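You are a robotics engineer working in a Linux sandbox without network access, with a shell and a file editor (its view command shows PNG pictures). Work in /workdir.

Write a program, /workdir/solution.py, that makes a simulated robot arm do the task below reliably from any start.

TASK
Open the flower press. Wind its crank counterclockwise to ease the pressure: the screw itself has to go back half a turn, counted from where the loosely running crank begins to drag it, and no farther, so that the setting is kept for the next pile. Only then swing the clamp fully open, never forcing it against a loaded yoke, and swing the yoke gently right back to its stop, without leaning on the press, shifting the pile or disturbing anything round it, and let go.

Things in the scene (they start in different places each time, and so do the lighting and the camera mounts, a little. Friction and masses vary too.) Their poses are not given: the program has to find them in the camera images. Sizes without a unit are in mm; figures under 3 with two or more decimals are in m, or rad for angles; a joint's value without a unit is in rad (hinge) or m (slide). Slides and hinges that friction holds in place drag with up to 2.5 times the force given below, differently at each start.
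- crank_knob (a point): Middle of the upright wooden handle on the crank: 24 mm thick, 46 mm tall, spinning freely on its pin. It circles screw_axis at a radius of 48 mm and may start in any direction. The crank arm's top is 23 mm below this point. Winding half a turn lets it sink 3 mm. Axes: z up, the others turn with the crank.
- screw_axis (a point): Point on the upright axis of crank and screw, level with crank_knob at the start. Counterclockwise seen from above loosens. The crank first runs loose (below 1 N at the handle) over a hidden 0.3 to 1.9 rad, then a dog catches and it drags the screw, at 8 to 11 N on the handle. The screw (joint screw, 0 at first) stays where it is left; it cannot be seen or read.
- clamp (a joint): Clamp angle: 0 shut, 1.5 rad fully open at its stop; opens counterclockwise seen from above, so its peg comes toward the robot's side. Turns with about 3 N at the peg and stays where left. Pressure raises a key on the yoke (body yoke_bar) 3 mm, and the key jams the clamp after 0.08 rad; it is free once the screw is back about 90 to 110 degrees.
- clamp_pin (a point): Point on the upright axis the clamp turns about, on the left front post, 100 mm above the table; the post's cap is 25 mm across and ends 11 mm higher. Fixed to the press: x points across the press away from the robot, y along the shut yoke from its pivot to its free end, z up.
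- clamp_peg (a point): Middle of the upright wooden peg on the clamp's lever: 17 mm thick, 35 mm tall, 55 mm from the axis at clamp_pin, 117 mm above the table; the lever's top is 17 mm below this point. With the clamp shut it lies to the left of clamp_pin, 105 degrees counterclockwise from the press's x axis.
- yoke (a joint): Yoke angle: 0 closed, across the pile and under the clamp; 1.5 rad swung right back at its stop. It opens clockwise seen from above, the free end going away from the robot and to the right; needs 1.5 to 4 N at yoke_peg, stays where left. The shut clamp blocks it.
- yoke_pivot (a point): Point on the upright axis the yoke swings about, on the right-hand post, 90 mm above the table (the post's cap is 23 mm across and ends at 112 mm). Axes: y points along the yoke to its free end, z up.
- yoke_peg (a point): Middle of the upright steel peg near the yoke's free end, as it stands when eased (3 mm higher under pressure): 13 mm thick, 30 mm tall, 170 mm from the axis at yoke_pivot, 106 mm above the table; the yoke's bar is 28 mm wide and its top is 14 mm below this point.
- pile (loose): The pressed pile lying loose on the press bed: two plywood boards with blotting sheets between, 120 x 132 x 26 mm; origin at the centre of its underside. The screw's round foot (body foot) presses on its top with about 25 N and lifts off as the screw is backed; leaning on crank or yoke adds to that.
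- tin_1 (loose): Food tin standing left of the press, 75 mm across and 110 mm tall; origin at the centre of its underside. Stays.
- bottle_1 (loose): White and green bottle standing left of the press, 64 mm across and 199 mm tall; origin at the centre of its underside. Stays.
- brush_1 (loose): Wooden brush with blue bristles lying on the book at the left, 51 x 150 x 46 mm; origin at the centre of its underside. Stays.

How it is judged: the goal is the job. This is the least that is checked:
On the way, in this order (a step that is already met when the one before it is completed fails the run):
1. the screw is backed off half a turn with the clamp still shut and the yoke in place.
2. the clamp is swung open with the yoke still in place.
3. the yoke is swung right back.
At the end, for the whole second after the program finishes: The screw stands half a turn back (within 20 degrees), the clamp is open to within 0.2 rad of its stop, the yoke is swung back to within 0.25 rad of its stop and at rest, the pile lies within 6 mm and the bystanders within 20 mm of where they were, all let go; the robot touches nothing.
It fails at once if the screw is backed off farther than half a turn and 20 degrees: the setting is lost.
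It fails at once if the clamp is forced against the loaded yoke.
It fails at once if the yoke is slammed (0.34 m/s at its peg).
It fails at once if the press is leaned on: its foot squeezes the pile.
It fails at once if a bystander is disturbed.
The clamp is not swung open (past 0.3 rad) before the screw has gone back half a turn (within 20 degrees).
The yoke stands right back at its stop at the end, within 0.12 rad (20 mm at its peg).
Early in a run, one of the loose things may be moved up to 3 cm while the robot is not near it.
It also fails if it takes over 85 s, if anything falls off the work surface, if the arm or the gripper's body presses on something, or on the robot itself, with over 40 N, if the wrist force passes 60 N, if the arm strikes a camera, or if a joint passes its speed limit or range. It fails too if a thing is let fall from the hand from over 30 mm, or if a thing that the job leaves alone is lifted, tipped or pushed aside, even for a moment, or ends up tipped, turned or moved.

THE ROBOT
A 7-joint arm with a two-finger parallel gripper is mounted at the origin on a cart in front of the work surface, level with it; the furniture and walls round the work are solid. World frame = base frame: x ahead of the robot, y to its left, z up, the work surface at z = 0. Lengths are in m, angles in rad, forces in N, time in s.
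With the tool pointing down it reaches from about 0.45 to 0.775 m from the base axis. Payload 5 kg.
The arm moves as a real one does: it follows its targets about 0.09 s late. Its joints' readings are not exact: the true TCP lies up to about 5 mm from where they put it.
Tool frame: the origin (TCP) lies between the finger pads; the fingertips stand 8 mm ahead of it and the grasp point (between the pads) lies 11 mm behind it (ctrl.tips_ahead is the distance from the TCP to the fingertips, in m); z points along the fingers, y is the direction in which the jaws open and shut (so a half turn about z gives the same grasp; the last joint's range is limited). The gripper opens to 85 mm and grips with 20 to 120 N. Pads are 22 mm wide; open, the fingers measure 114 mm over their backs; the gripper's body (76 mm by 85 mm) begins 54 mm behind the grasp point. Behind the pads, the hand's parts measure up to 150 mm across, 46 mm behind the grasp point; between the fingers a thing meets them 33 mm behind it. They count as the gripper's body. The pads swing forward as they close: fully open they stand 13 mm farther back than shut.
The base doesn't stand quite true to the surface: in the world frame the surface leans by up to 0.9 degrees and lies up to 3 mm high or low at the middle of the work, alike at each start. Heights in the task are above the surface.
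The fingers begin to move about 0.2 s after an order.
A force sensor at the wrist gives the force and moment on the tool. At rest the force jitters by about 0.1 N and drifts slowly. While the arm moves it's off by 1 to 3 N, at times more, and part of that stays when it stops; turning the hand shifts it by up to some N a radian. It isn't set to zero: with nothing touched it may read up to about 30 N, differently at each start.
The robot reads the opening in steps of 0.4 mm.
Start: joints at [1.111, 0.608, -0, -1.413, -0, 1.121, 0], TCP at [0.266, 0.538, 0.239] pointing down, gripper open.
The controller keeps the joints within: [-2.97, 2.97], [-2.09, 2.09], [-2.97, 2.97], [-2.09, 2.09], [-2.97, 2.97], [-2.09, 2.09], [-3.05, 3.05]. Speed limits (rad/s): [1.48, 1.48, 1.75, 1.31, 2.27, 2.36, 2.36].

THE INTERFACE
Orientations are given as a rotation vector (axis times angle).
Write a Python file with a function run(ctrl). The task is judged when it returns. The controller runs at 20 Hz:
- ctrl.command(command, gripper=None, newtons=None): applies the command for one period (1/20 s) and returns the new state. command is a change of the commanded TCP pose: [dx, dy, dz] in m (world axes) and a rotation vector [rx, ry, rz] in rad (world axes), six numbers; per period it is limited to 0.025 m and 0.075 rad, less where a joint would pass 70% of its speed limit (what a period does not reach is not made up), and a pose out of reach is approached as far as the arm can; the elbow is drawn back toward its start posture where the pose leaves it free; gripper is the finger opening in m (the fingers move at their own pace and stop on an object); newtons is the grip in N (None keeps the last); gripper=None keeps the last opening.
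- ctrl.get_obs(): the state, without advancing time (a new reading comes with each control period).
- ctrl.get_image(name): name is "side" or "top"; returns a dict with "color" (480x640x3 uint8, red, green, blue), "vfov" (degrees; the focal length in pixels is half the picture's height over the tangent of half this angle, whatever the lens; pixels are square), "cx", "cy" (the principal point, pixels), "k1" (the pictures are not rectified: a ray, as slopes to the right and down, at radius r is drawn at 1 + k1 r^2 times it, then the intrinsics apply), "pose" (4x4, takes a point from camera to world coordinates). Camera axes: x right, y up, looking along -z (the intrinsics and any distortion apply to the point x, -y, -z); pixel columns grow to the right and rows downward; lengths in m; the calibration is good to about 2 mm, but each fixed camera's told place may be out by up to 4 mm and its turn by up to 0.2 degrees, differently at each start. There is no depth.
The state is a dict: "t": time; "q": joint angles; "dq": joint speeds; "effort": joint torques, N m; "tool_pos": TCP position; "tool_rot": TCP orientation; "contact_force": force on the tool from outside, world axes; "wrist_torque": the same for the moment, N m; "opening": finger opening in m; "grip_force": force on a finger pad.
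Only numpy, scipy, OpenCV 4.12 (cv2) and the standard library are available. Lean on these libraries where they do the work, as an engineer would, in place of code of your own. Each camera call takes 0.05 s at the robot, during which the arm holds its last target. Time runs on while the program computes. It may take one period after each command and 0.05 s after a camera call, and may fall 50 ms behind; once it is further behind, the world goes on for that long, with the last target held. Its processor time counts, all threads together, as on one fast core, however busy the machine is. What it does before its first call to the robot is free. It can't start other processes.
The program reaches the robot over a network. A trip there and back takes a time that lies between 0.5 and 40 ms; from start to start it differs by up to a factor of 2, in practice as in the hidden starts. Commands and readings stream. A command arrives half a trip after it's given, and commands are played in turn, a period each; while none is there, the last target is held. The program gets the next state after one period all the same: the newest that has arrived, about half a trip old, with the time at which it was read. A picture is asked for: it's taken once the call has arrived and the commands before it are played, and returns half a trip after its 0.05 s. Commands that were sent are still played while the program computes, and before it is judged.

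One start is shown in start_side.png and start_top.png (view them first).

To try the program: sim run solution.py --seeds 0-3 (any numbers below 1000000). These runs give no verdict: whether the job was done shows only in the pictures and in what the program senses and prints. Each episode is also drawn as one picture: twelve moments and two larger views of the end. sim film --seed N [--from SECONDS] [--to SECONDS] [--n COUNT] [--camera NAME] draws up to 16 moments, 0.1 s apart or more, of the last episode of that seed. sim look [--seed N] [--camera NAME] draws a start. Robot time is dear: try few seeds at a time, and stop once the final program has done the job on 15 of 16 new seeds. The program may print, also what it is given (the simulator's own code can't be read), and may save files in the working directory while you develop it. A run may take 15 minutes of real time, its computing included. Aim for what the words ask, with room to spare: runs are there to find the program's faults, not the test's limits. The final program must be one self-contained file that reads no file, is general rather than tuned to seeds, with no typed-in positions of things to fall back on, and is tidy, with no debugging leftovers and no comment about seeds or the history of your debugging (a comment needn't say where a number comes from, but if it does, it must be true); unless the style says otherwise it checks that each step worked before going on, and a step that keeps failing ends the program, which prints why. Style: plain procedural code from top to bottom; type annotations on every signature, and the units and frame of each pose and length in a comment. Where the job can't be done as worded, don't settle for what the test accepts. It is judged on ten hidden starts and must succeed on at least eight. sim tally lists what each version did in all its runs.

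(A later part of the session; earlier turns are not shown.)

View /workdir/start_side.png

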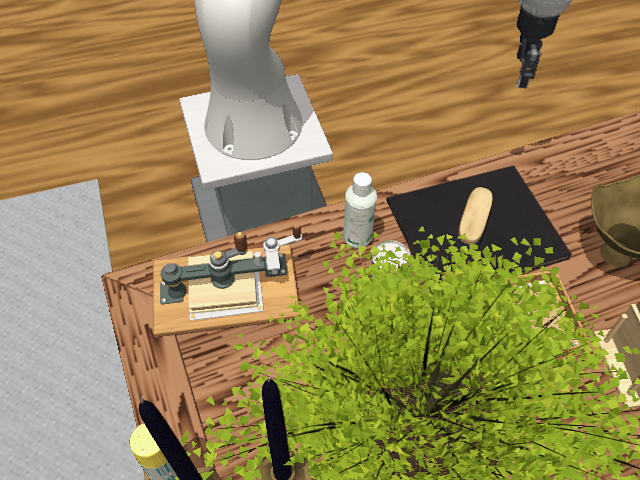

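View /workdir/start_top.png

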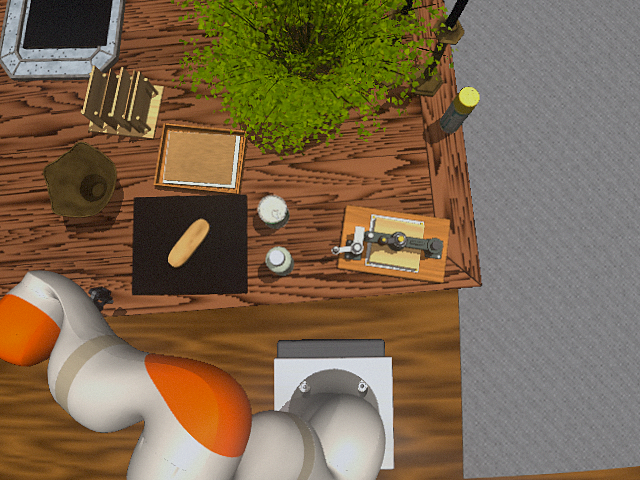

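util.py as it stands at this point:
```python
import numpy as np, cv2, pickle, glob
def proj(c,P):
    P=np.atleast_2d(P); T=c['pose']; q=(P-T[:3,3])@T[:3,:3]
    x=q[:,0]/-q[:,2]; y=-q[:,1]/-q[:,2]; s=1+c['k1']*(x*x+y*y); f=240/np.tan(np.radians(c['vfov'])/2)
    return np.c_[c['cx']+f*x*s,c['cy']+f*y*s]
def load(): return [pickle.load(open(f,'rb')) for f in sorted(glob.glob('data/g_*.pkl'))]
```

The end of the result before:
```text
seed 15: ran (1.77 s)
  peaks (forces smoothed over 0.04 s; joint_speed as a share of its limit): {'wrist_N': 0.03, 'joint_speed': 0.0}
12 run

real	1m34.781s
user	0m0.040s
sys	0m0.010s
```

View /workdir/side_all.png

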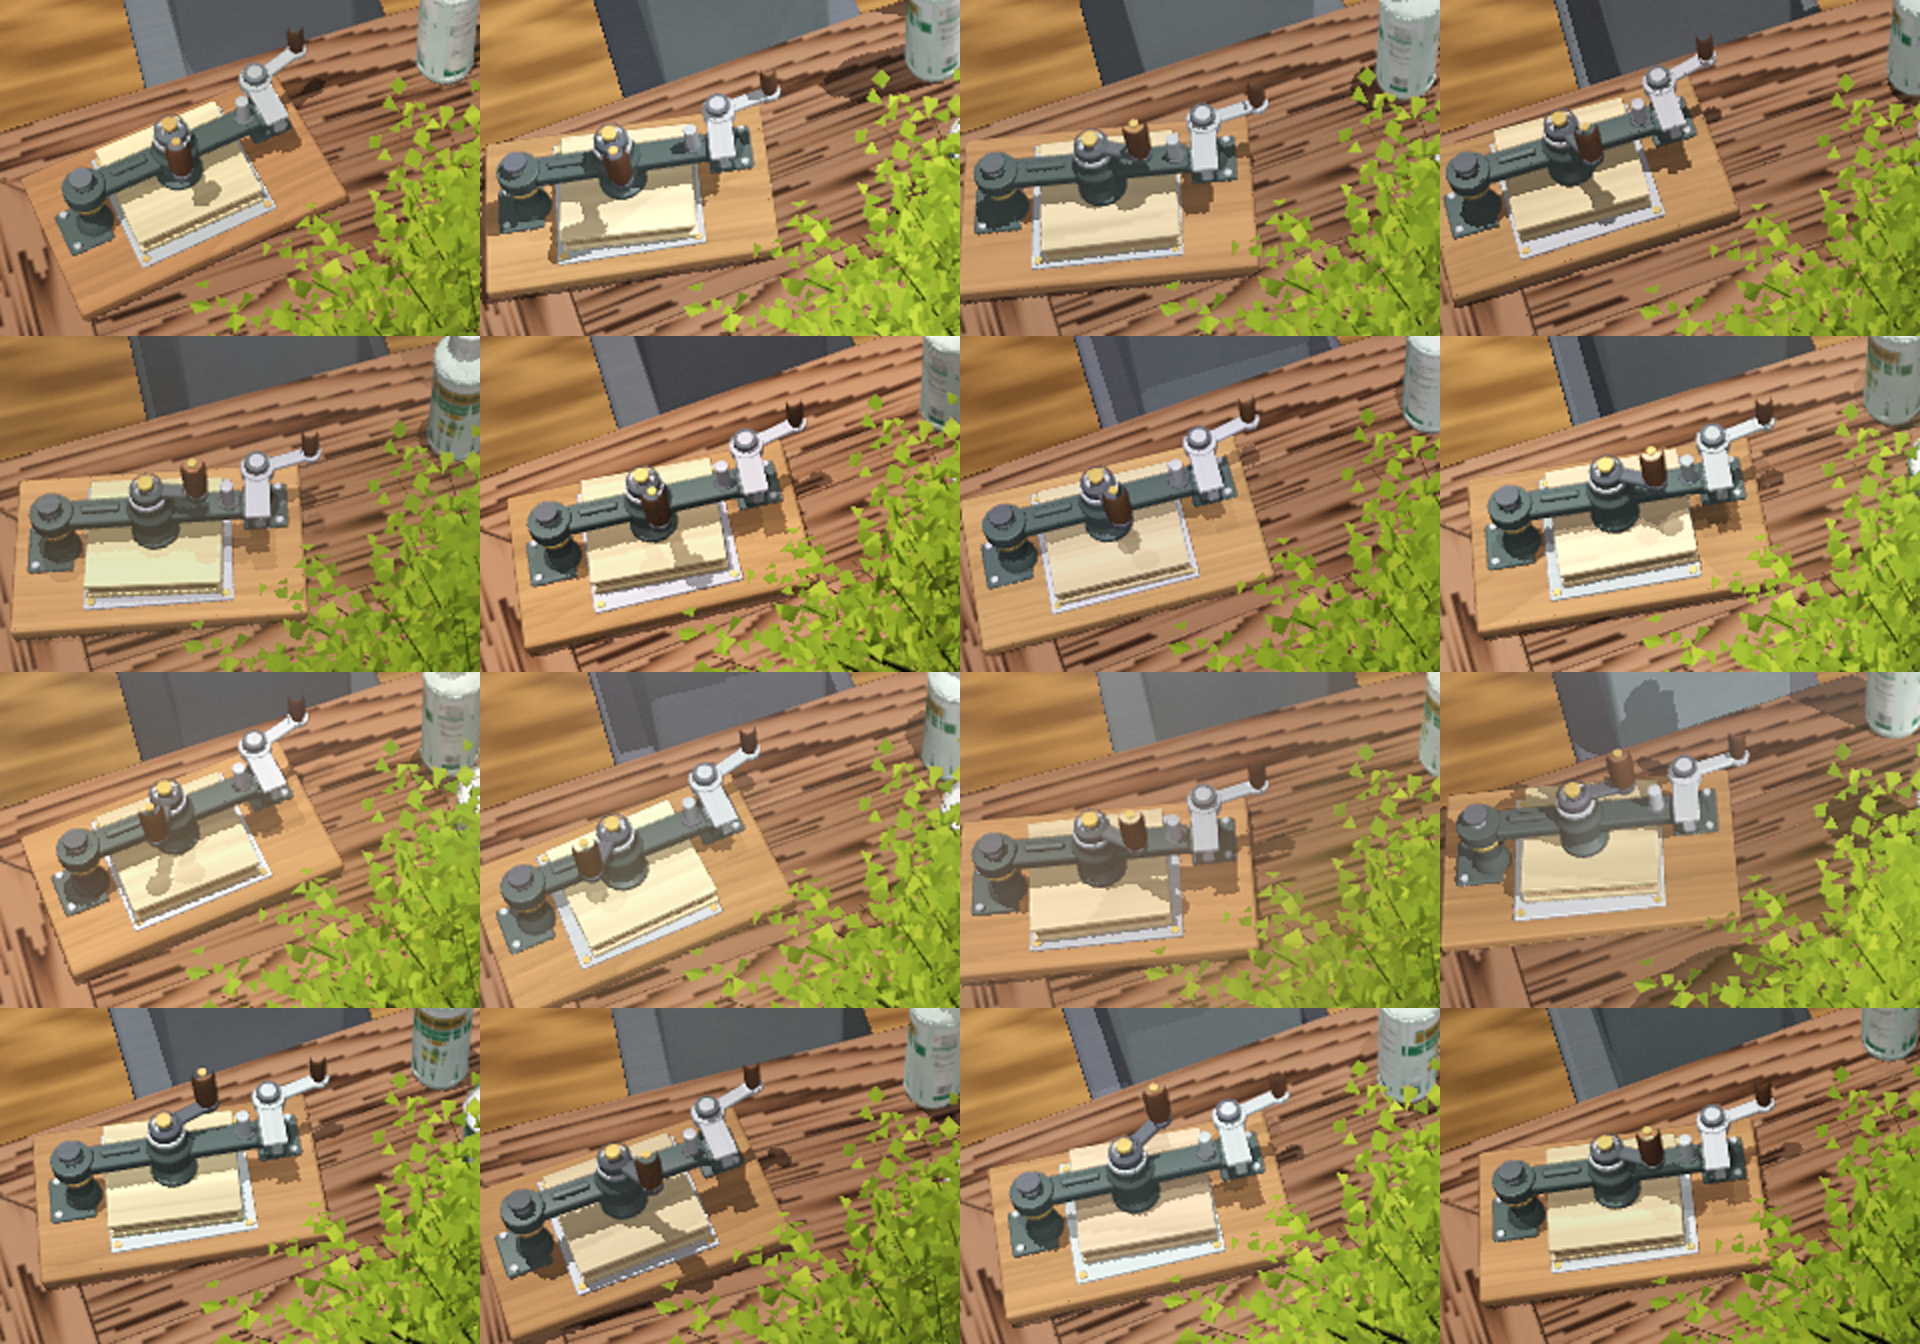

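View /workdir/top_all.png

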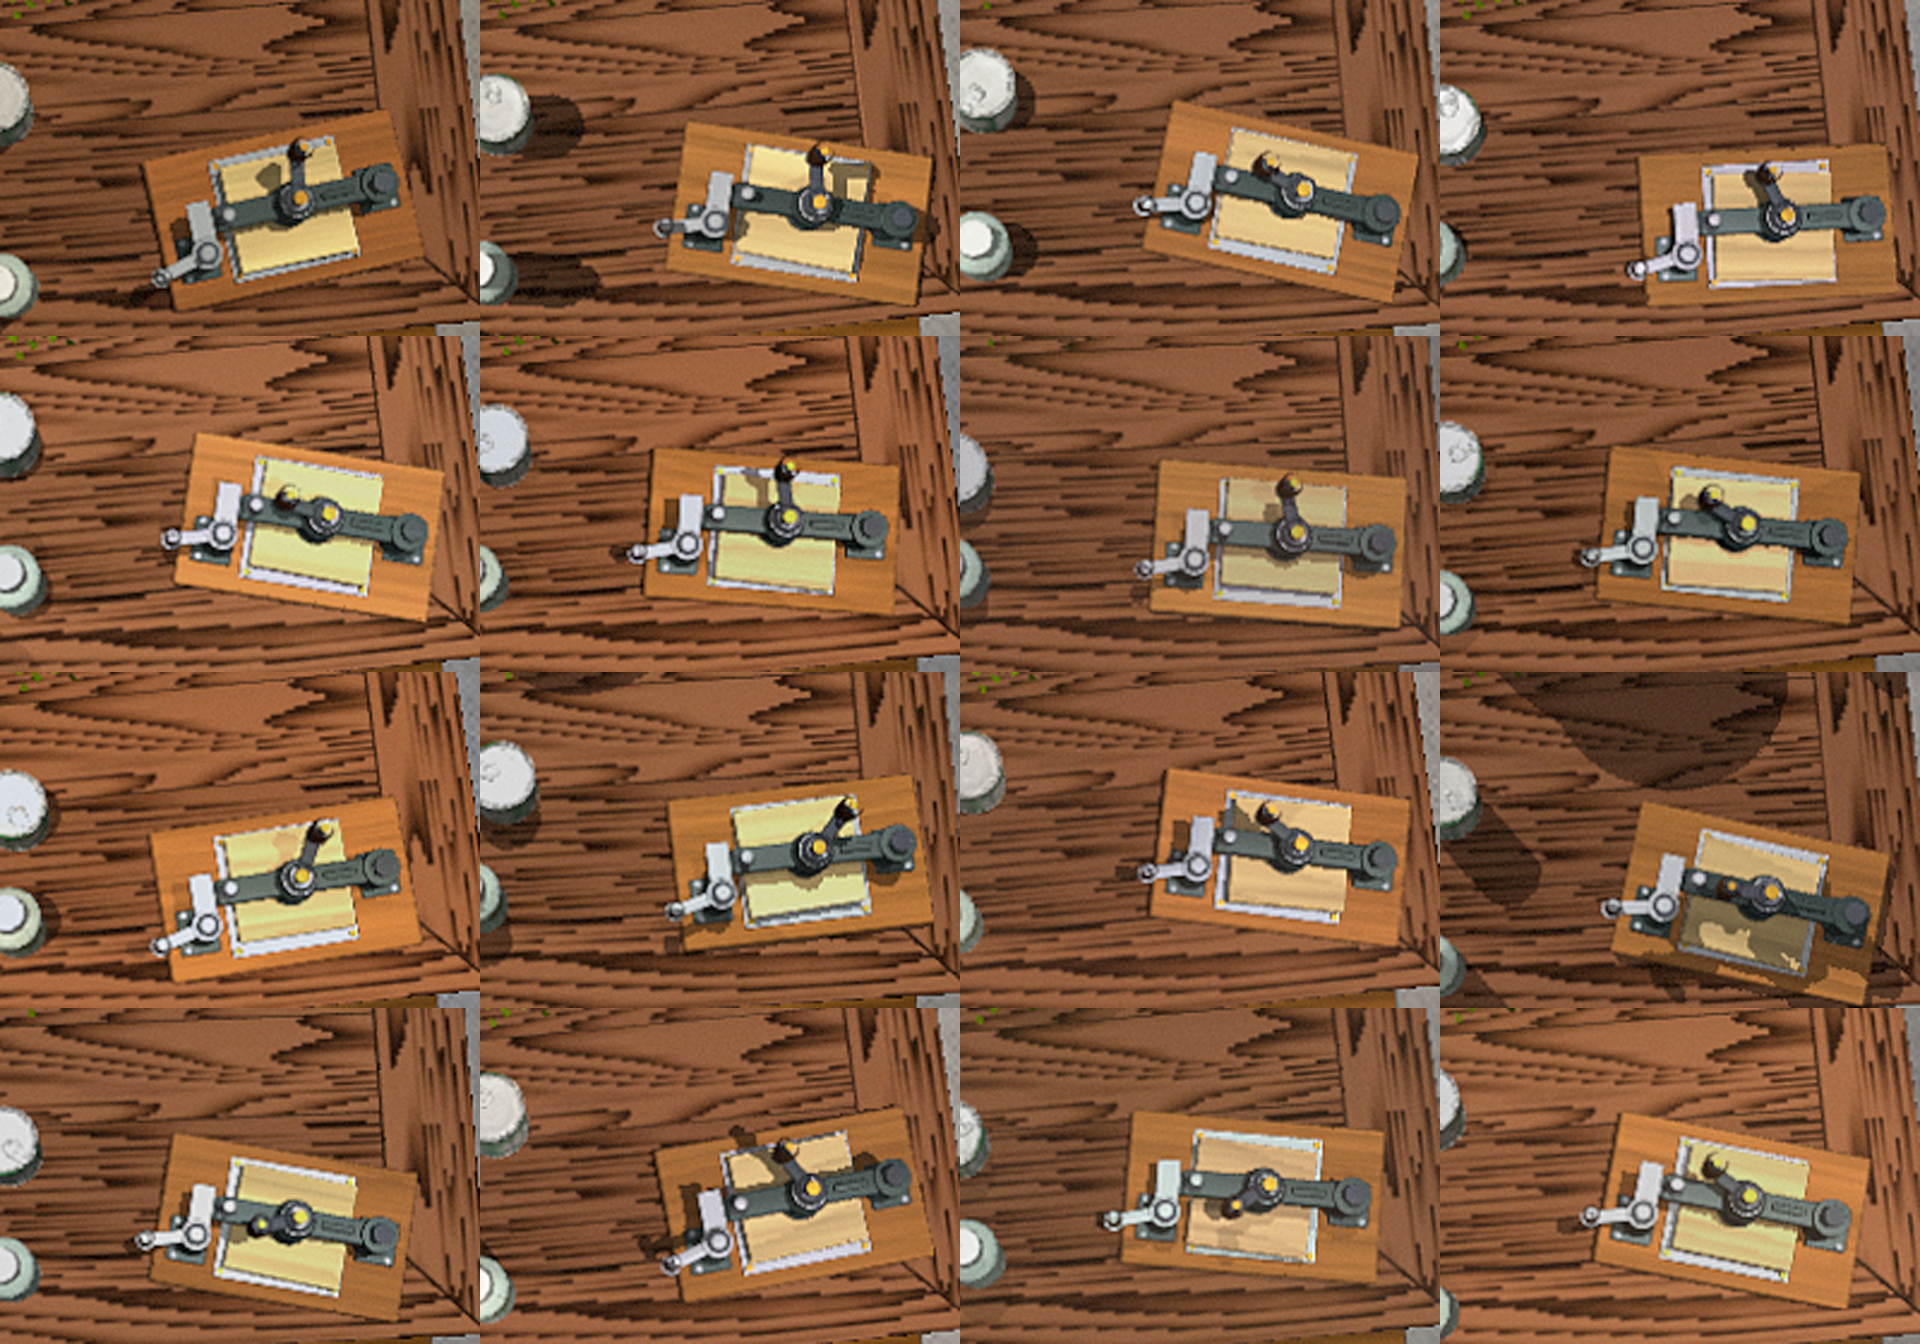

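```bash
cd /workdir; cat >> util.py <<'E'
def ray(c,uv):
    f=240/np.tan(np.radians(c['vfov'])/2); d=(np.array(uv,float)-[c['cx'],c['cy']])/f; x=d.copy()
    for _ in range(10): x=d/(1+c['k1']*x@x if 0 else 1+c['k1']*(x@x))
    v=c['pose'][:3,:3]@[x[0],-x[1],-1]; return c['pose'][:3,3],v/np.linalg.norm(v)
def tri(rs):
    A=sum(np.eye(3)-np.outer(v,v) for o,v in rs); b=sum((np.eye(3)-np.outer(v,v))@o for o,v in rs); return np.linalg.solve(A,b)
def onz(c,uv,z):
    o,v=ray(c,uv); return o+v*(z-o[2])/v[2]
E
cat > t1.py <<'E'
from util import *
np.set_printoptions(precision=1,suppress=True)
D=load()
picks={0:dict(pivot=((85,382),(802,298)),hub=((282,260),(610,341)),knob=((296,299),(615,219)),ypeg=((444,210),(440,379)),ccap=((473,149),(390,469)),
 jawL=((551,245),(342,357)),jawR=((505,264),(392,348)),bed1=((229,583),(686,196)),bed2=((521,447),(395,255)),base=((682,420),(241,256))),
2:dict(hub=((187,294),(717,320)),knob=((287,258),(638,255)),ypeg=((374,291),(546,290)),ccap=((440,238),(461,351)),jawL=((476,361),(462,233)),jawR=((420,364),(511,240)))}
for i,p in picks.items():
    d=D[i]; out={}
    for k,(a,b) in p.items():
        rs=[]
        for n,uv,s,wh in(('side',a,4.5,(100,70)),('top',b,5.625,(80,56))):
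            c=d[n][0]; o=proj(c,[0.48,-0.1,0.08])[0].astype(int)-wh
            rs.append(ray(c,o+(np.array(uv)+.5)/s-.5))
        out[k]=tri(rs)*1000; print(i,k,out[k])
    if 'pivot' in out:
        y=out['ypeg']-out['pivot'];y[2]=0;y/=np.linalg.norm(y);x=np.cross(y,[0,0,1])
        for k in out: q=out[k]-out['pivot'];print('  ',k,np.array([q@x,q@y,q[2]+112]))
d=D[0]
ims=[]
for i in(0,7,12,14):
  d=D[i];r=[]
  for n in('side','top'):
    c=d[n][0]; u,v=proj(c,[0.5,-0.13,0.1])[0].astype(int)
    w,h=(96,48) if n=='side' else (72,36)
    im=np.mean([k['color'] for k in d[n]],0)[v-h:v+h,u-w:u+w,::-1]
    r.append(cv2.resize(255*(im/255)**.7,(960,480),interpolation=cv2.INTER_CUBIC))
  ims.append(np.hstack(r))
cv2.imwrite('c0.png',np.vstack(ims))
E
python3 t1.py
```

View /workdir/c0.png

```text
0 pivot [ 482.6 -258.   108.7]
0 hub [ 462.1 -165.3  131.9]
0 knob [ 510.4 -163.3  173.1]
0 ypeg [447.7 -91.4 117.4]
0 ccap [408.8 -69.6 101.6]
0 jawL [461.3 -49.1  90.6]
0 jawR [465.1 -71.5  90.8]
0 bed1 [ 544.5 -223.1   18.5]
0 bed2 [517.3 -81.7  20.7]
0 base [519.5  -7.4  11.1]
   pivot [  0.   0. 112.]
   hub [ -1.1  94.9 135.1]
   knob [ 46.6  86.9 176.4]
   ypeg [  0.  170.2 120.7]
   ccap [-33.6 199.5 104.9]
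   jawL [ 22.  208.9  93.8]
   jawR [ 21.1 186.1  94.1]
   bed1 [67.7 21.4 21.8]
   bed2 [ 70.1 165.5  24. ]
   base [ 87.4 237.7  14.3]
2 hub [ 473.3 -206.   144.2]
2 knob [ 496.5 -163.8  184.5]
2 ypeg [ 488.  -132.3  131.2]
2 ccap [461.8 -97.1 116.2]
2 jawL [517.4 -98.7 103.7]
2 jawR [ 513.6 -121.   107.2]
[ WARN:0@2.501] global loadsave.cpp:1063 imwrite_ Unsupported depth image for selected encoder is fallbacked to CV_8U.
```

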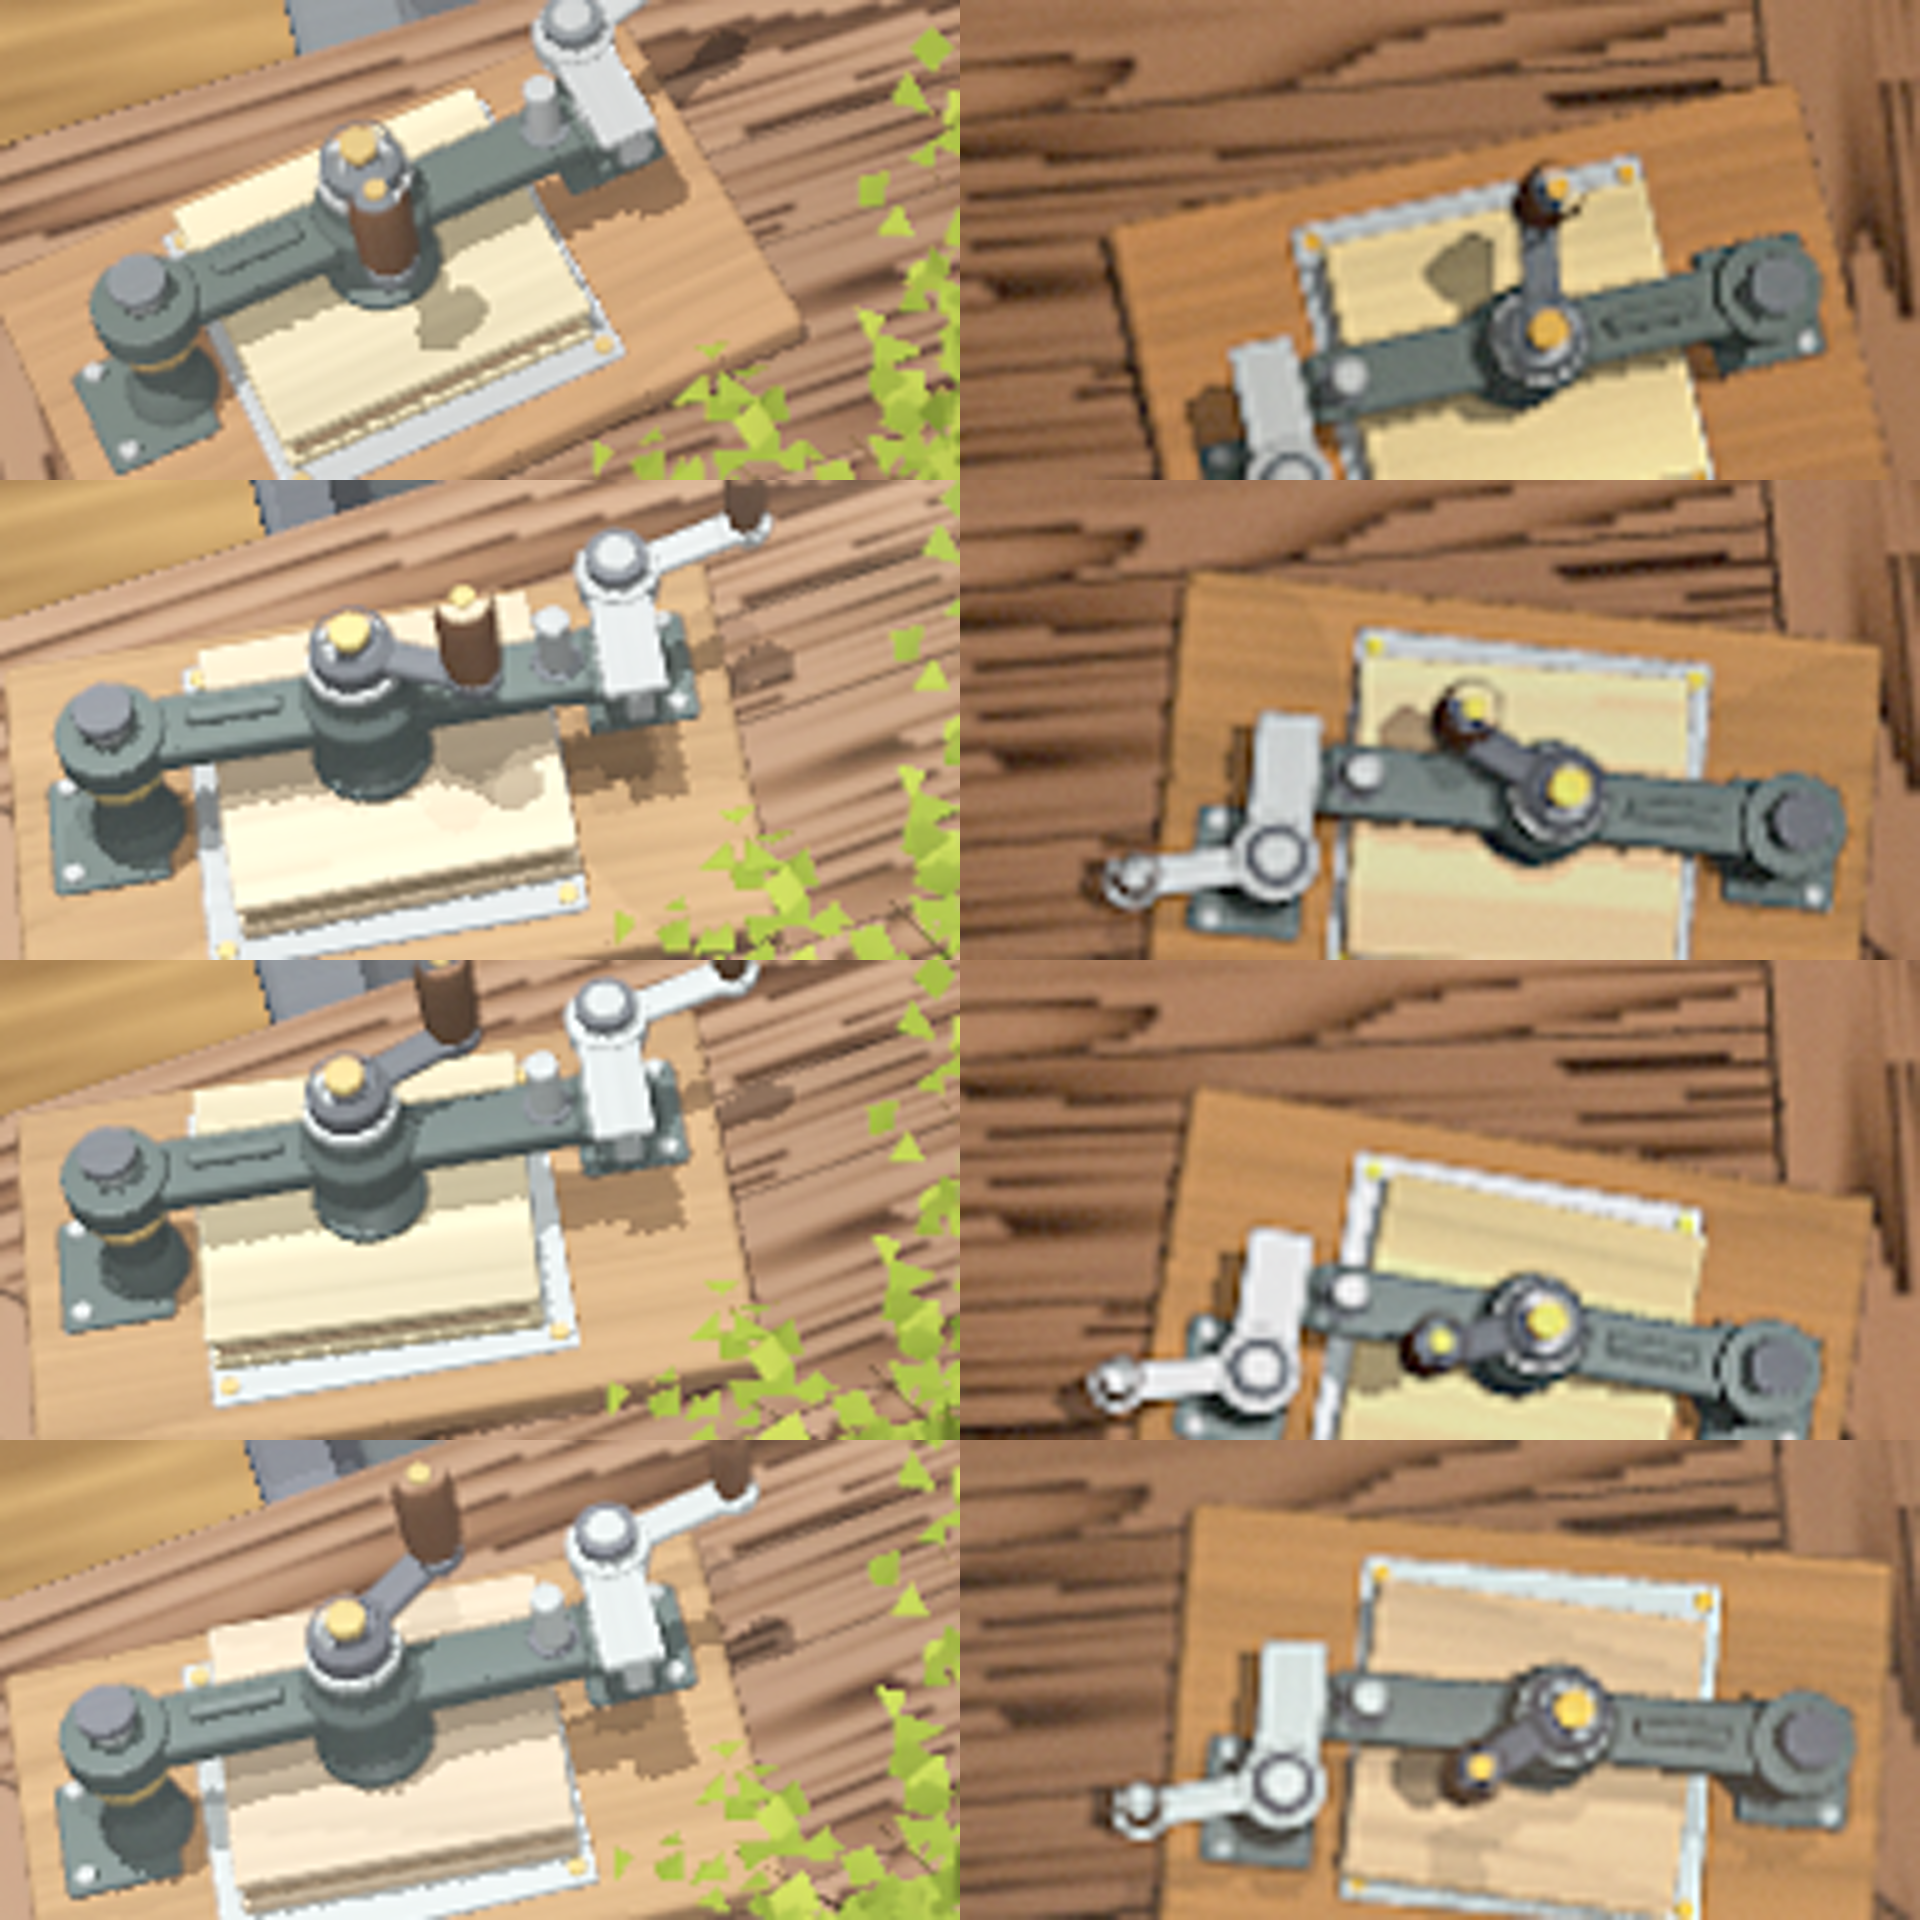

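```bash
cd /workdir; cat > calib.py <<'E'
from util import *
from scipy.optimize import least_squares
import sys,time
np.set_printoptions(precision=2,suppress=True,linewidth=160)
D=load()
G=dict(bx=88,by0=-45,by1=238,bz=16,ex=72,ey=75,ez=20,sy=95,pp=26,pr=16,br=23,bz1=100,bz0=75,fr=25,bar0=75,sr=22,sz=105,hr=17,hz=130,nr=8.5,nz=137,cx=-35,cy=200,
 qx0=-62,qx1=25,qy=22,chr=17,jl=56,jw=12,lw=7,lr=11,aw=8,az=130,kz=179,kr=5,cz0=92,lean=0.,yp=0.)
def disc(x,y,r): a=np.arange(16)*np.pi/8; return np.c_[x+r*np.cos(a),y+r*np.sin(a)]
def rect(x0,x1,y0,y1): return np.array([[x0,y0],[x1,y0],[x1,y1],[x0,y1]],float)
def rot(a): return np.array([[np.cos(a),-np.sin(a)],[np.sin(a),np.cos(a)]])
names=['table','board','bed','pile','iron','steel','grey','brass','wood','shade']
def parts(g,crank,pile):
    S=np.array([0,g['sy']]);C=np.array([g['cx'],g['cy']]); L=rot(np.radians(105)).T;K=rot(crank).T
    return [(rect(-g['bx'],g['bx'],g['by0'],g['by1']),0,g['bz'],1),
    (rect(-g['ex'],g['ex'],-g['ey'],g['ey'])+S,g['bz'],g['ez'],2),
    (rect(-g['pp'],g['pp'],-g['pp'],g['pp']),g['bz'],g['bz']+6,4),
    (rect(g['qx0'],g['qx1'],g['cy']-g['qy'],g['cy']+g['qy']),g['bz'],g['bz']+6,4),
    (rect(-60,60,-66,66)@rot(pile[2]).T+S+pile[:2],g['ez'],g['ez']+26,3),
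    (disc(0,0,g['pr']),22,75,9),(disc(*C,12),22,90,9),(disc(*S,g['fr']),46,54,9),(disc(*S,g['sr']),62,90,9),
    (rect(-14,14,0,g['cy']+10),g['bar0'],95,4),(disc(0,0,g['br']),g['bz0'],g['bz1'],4),(disc(*S,g['sr']),90,g['sz'],4),
    (disc(0,0,11.5),g['bz1'],112,6),
    (rect(0,g['jl'],-g['jw'],g['jw'])+C,g['cz0'],100,5),(rect(0,55,-g['lw'],g['lw'])@L+C,g['cz0'],100,5),(disc(55,0,g['lr'])@L+C,g['cz0'],100,5),(disc(*C,g['chr']),g['cz0'],100,5),
    (disc(*C,12.5),100,106,6),(disc(*C,9),108,111,5),(disc(55,0,8.5)@L+C,100,124,8),(disc(0,170,6.5),95,122,6),(disc(0,170,6.5),122,124,5),
    (disc(*S,g['hr']),g['sz'],g['hz'],6),(rect(0,48,-g['aw'],g['aw'])@K+S,g['az']-6,g['az'],6),(disc(*S,g['nr']),g['hz'],g['nz'],7),
    (disc(48,0,12)@K+S,g['az'],g['kz']-12,8),(disc(48,0,g['kr'])@K+S,g['kz']-3,g['kz'],7)]
def feat(im):
    im=im.astype(np.float32)+8; s=im.sum(-1)
    return np.stack([(im[...,0]-im[...,2])/s*3,(im[...,0]-im[...,1])/s*4,np.log(s/384)*.5],-1)
COL=np.array([[140,85,55],[190,125,70],[190,190,195],[235,210,150],[65,78,75],[200,200,205],[95,95,105],[235,185,70],[65,38,25],[40,48,47]],float)
SS=3
def render(c,win,g,p,col):
    u0,v0,w,h=win; im=np.zeros((h*SS,w*SS,3),np.uint8); im[:]=col[0]
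    for o,z0,z1,k in parts(g,p[3],p[4:7]):
        xy=o@rot(p[2]).T+p[:2]; dz=g['lean']*(xy[:,1]+150)/100
        P=np.r_[np.c_[xy,z0+dz],np.c_[xy,z1+dz]]/1000
        uv=((proj(c,P)-[u0,v0]+.5)*SS-.5)*16
        cv2.fillConvexPoly(im,cv2.convexHull(np.rint(uv).astype(np.int32)),tuple(col[k]),cv2.LINE_8,4)
    return cv2.resize(im,(w,h),interpolation=cv2.INTER_AREA)
def F(im): return cv2.GaussianBlur(feat(im),(0,0),.8)
def res(v,g,p,col):
    r=(F(render(v['c'],v['win'],g,p,col))-v['f'])[v['m']]; r=r-r.mean(0); return (r/(1+(r/.2)**2)**.25).ravel()
def gn(fun,x,st,n):
    x=np.array(x,float);st=np.array(st,float)
    for _ in range(n):
        r=fun(x);J=np.array([(fun(x+e)-fun(x-e))/2 for e in np.diag(st)]).T
        x=x-np.clip(np.linalg.solve(J.T@J+1e-2*np.eye(len(x)),J.T@r)*1.3,-3,3)*st
    return x
if __name__=='__main__':
  # rough pivot, yoke peg and knob pixels in top_all.png
  R=[(380,185,229,214,302,148),(903,219,749,192,823,152),(1385,215,1232,176,1272,160),(1870,213,1714,218,1770,170),(412,531,255,504,290,493),(872,526,718,513,790,465),(1380,543,1226,528,1292,483),(1828,536,1675,517,1712,494),
  (382,866,230,887,322,829),(900,841,745,858,850,804),(1382,862,1228,836,1270,810),(1852,913,1699,877,1733,886),(380,1238,230,1207,260,1223),(894,1176,741,1203,788,1147),(1352,1207,1196,1180,1236,1206),(1830,1220,1678,1184,1716,1162)]
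  V=[]
  for i,(d,r) in enumerate(zip(D,R)):
    c=d['top'][0];o=proj(c,[0.5,-0.11,0.08])[0].astype(int)-[100,70]
    px=(np.array(r).reshape(3,2)-[i%4*480,i//4*336]+.5)/2.4-.5+o
    a,b,k=[onz(c,q,z)[:2]*1000 for q,z in zip(px,(.112,.124,.179))]
    yaw=np.arctan2(*(b-a)[::-1])-np.pi/2;k=(k-a)@rot(yaw)-[0,95]
    for n in('side','top'):
        c=d[n][0];p=np.array([*a,yaw,np.arctan2(k[1],k[0]),0,0,0])
        o=rect(-85,85,-40,265)@rot(yaw).T+a;uv=proj(c,np.r_[np.c_[o,[0]*4],np.c_[o,[150]*4]]/1000);win=cv2.boundingRect(uv.astype(np.int32))
        m=np.zeros(win[:1:-1],np.uint8);cv2.fillConvexPoly(m,cv2.convexHull((uv-win[:2]).astype(np.int32)),1)
        im=np.mean([q['color'] for q in d[n]],0)[win[1]:win[1]+win[3],win[0]:win[0]+win[2]]
        V.append(dict(c=c,win=win,im=im,f=F(im),m=m>0,p=p,n=n))
  keys=[k for k in G if k!='yp']
  for it in range(4):
    for v in V: v['p']=gn(lambda p:res(v,G,p,COL),v['p'],[1,1,.008,.03,1,1,.015],5)
    A=[];B=[]
    for v in V:
        W=np.stack([render(v['c'],v['win'],G,v['p'],np.outer(np.arange(10)==k,[255.]*3))[...,0][v['m']]/255 for k in range(10)],-1);A.append(W);B.append(v['im'][v['m']])
    A=np.vstack(A);B=np.vstack(B);COL=np.array([np.median(B[A[:,k]>.85],0) for k in range(10)])
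    x=gn(lambda x:np.concatenate([res(v,{**G,**dict(zip(keys,x))},v['p'],COL) for v in V]),[G[k] for k in keys],[.7]*len(keys),2);G.update(zip(keys,x))
    print({k:round(float(x),1) for k,x in G.items()},flush=True)
  print(dict(zip(names,COL.round().tolist())))
  for s,t in zip(V[::2],V[1::2]): print(t['p'][:2],np.degrees(t['p'][2:4]),t['p'][4:],'| diff',s['p'][:2]-t['p'][:2],np.degrees(s['p'][2:4]-t['p'][2:4]))
  pickle.dump((G,COL,[v['p'] for v in V]),open('cal.pkl','wb'))
  cv2.imwrite('c0.png',np.vstack([np.hstack([cv2.resize(x[...,::-1].astype(np.uint8),(480,360),interpolation=cv2.INTER_CUBIC) for v in V[2*i:2*i+2] for x in(v['im'],render(v['c'],v['win'],G,v['p'],COL))]) for i in(0,7,11,14)]))
E
time OMP_NUM_THREADS=1 python3 calib.py
```

View /workdir/c0.png

```text
{'bx': 85.4, 'by0': -49.2, 'by1': 238.1, 'bz': 18.0, 'ex': 70.9, 'ey': 73.2, 'ez': 23.2, 'sy': 94.9, 'pp': 27.2, 'pr': 18.3, 'br': 21.3, 'bz1': 95.8, 'bz0': 70.8, 'fr': 24.0, 'bar0': 77.0, 'sr': 19.4, 'sz': 108.1, 'hr': 14.7, 'hz': 125.8, 'nr': 6.5, 'nz': 138.6, 'cx': -34.3, 'cy': 200.0, 'qx0': -60.7, 'qx1': 20.8, 'qy': 20.9, 'chr': 16.3, 'jl': 54.0, 'jw': 11.2, 'lw': 5.5, 'lr': 10.0, 'aw': 7.1, 'az': 128.8, 'kz': 174.8, 'kr': 5.5, 'cz0': 93.0, 'lean': -1.0, 'yp': 0.0}
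{'bx': 83.1, 'by0': -48.4, 'by1': 237.5, 'bz': 20.5, 'ex': 70.8, 'ey': 72.8, 'ez': 22.3, 'sy': 95.1, 'pp': 27.4, 'pr': 17.8, 'br': 21.3, 'bz1': 91.6, 'bz0': 70.3, 'fr': 23.7, 'bar0': 78.2, 'sr': 18.9, 'sz': 111.5, 'hr': 13.8, 'hz': 126.9, 'nr': 6.4, 'nz': 137.3, 'cx': -33.8, 'cy': 200.0, 'qx0': -60.1, 'qx1': 16.6, 'qy': 20.5, 'chr': 16.3, 'jl': 53.9, 'jw': 11.2, 'lw': 5.6, 'lr': 10.1, 'aw': 7.2, 'az': 129.6, 'kz': 170.7, 'kr': 5.7, 'cz0': 93.4, 'lean': -0.8, 'yp': 0.0}
{'bx': 81.4, 'by0': -47.6, 'by1': 237.1, 'bz': 21.8, 'ex': 70.7, 'ey': 72.7, 'ez': 21.3, 'sy': 95.2, 'pp': 27.5, 'pr': 17.6, 'br': 21.1, 'bz1': 91.1, 'bz0': 69.6, 'fr': 23.5, 'bar0': 78.6, 'sr': 18.4, 'sz': 114.4, 'hr': 13.6, 'hz': 127.7, 'nr': 6.4, 'nz': 137.6, 'cx': -33.6, 'cy': 200.3, 'qx0': -59.6, 'qx1': 12.4, 'qy': 20.7, 'chr': 16.3, 'jl': 54.0, 'jw': 11.1, 'lw': 5.7, 'lr': 10.3, 'aw': 7.3, 'az': 130.1, 'kz': 169.7, 'kr': 6.1, 'cz0': 93.8, 'lean': -0.9, 'yp': 0.0}
{'bx': 79.9, 'by0': -46.3, 'by1': 236.6, 'bz': 24.0, 'ex': 70.1, 'ey': 72.5, 'ez': 20.6, 'sy': 95.4, 'pp': 28.0, 'pr': 17.4, 'br': 20.7, 'bz1': 92.3, 'bz0': 70.1, 'fr': 23.4, 'bar0': 78.9, 'sr': 17.6, 'sz': 118.4, 'hr': 13.1, 'hz': 128.4, 'nr': 6.5, 'nz': 137.4, 'cx': -33.5, 'cy': 200.5, 'qx0': -59.2, 'qx1': 8.2, 'qy': 21.2, 'chr': 16.3, 'jl': 54.0, 'jw': 10.9, 'lw': 5.7, 'lr': 10.3, 'aw': 7.5, 'az': 130.3, 'kz': 169.4, 'kr': 6.2, 'cz0': 93.7, 'lean': -0.7, 'yp': 0.0}
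{'table': [148.0, 106.0, 72.0], 'board': [195.0, 144.0, 95.0], 'bed': [201.0, 202.0, 202.0], 'pile': [220.0, 198.0, 138.0], 'iron': [98.0, 101.0, 92.0], 'steel': [209.0, 210.0, 213.0], 'grey': [105.0, 107.0, 107.0], 'brass': [218.0, 188.0, 102.0], 'wood': [77.0, 55.0, 42.0], 'shade': [55.0, 62.0, 58.0]}
[ 481.72 -256.79] [11.3  -8.27] [-0.81 -3.33 -0.  ] | diff [-0.42 -5.2 ] [-0.22  0.01]
[ 439.76 -300.35] [-10.27   9.97] [ 3.65  2.56 -0.06] | diff [0.16 3.01] [-0.02  0.72]
[ 454.21 -302.48] [-12.22  72.07] [5.81 4.62 0.02] | diff [-7.33  4.09] [0.01 1.84]
[ 448.62 -310.38] [ 2.22 30.14] [-4.41 -4.09 -0.03] | diff [-3.16  4.13] [-0.35 -4.63]
[ 464.39 -286.96] [-10.76  81.26] [ 3.65 -5.39 -0.04] | diff [ 1.87 -3.36] [0.23 1.72]
[ 470.14 -271.16] [-5.45 10.95] [-3.88 -5.48 -0.04] | diff [-3.86 -0.92] [0.03 0.4 ]
[ 464.14 -301.85] [-2.9  17.65] [ 7.91 -1.47 -0.02] | diff [-2.45  6.8 ] [-0.58  0.29]
[ 462.71 -265.72] [-6.71 65.89] [-3.61  6.14  0.05] | diff [-7.51  0.62] [-0.3   0.31]
[ 467.25 -261.44] [  7.15 -27.97] [ 8.2  -4.89 -0.  ] | diff [-4.27 -3.3 ] [-0.06  0.74]
[ 500.41 -301.81] [  6.94 -42.5 ] [ 9.22  8.19 -0.01] | diff [-8.69  0.53] [0.15 0.18]
[ 473.54 -304.98] [-8.9  60.15] [ 1.28 -6.21  0.05] | diff [-5.38  2.96] [ 0.06 -1.46]
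[ 421.57 -289.43] [-11.79  99.57] [-4.76  5.83 -0.04] | diff [ 5.12 -0.57] [0.08 0.81]
[ 438.76 -259.99] [ -8.25 115.39] [-1.27 -5.78 -0.02] | diff [-5.18 -2.69] [ 0.17 -5.16]
[ 496.55 -293.42] [ 9.38 31.91] [ 3.24 -2.22  0.02] | diff [-1.03 -7.1 ] [-0.26 -1.75]
[ 475.4  -268.63] [ -6.02 127.61] [-5.32  5.96 -0.05] | diff [-10.98   1.01] [-0.08 -3.04]
[ 455.43 -267.15] [-11.39  64.18] [ 1.96 -6.48 -0.02] | diff [-5.72  0.77] [-0.22  1.89]

real	3m50.666s
user	3m23.692s
sys	0m26.445s
```

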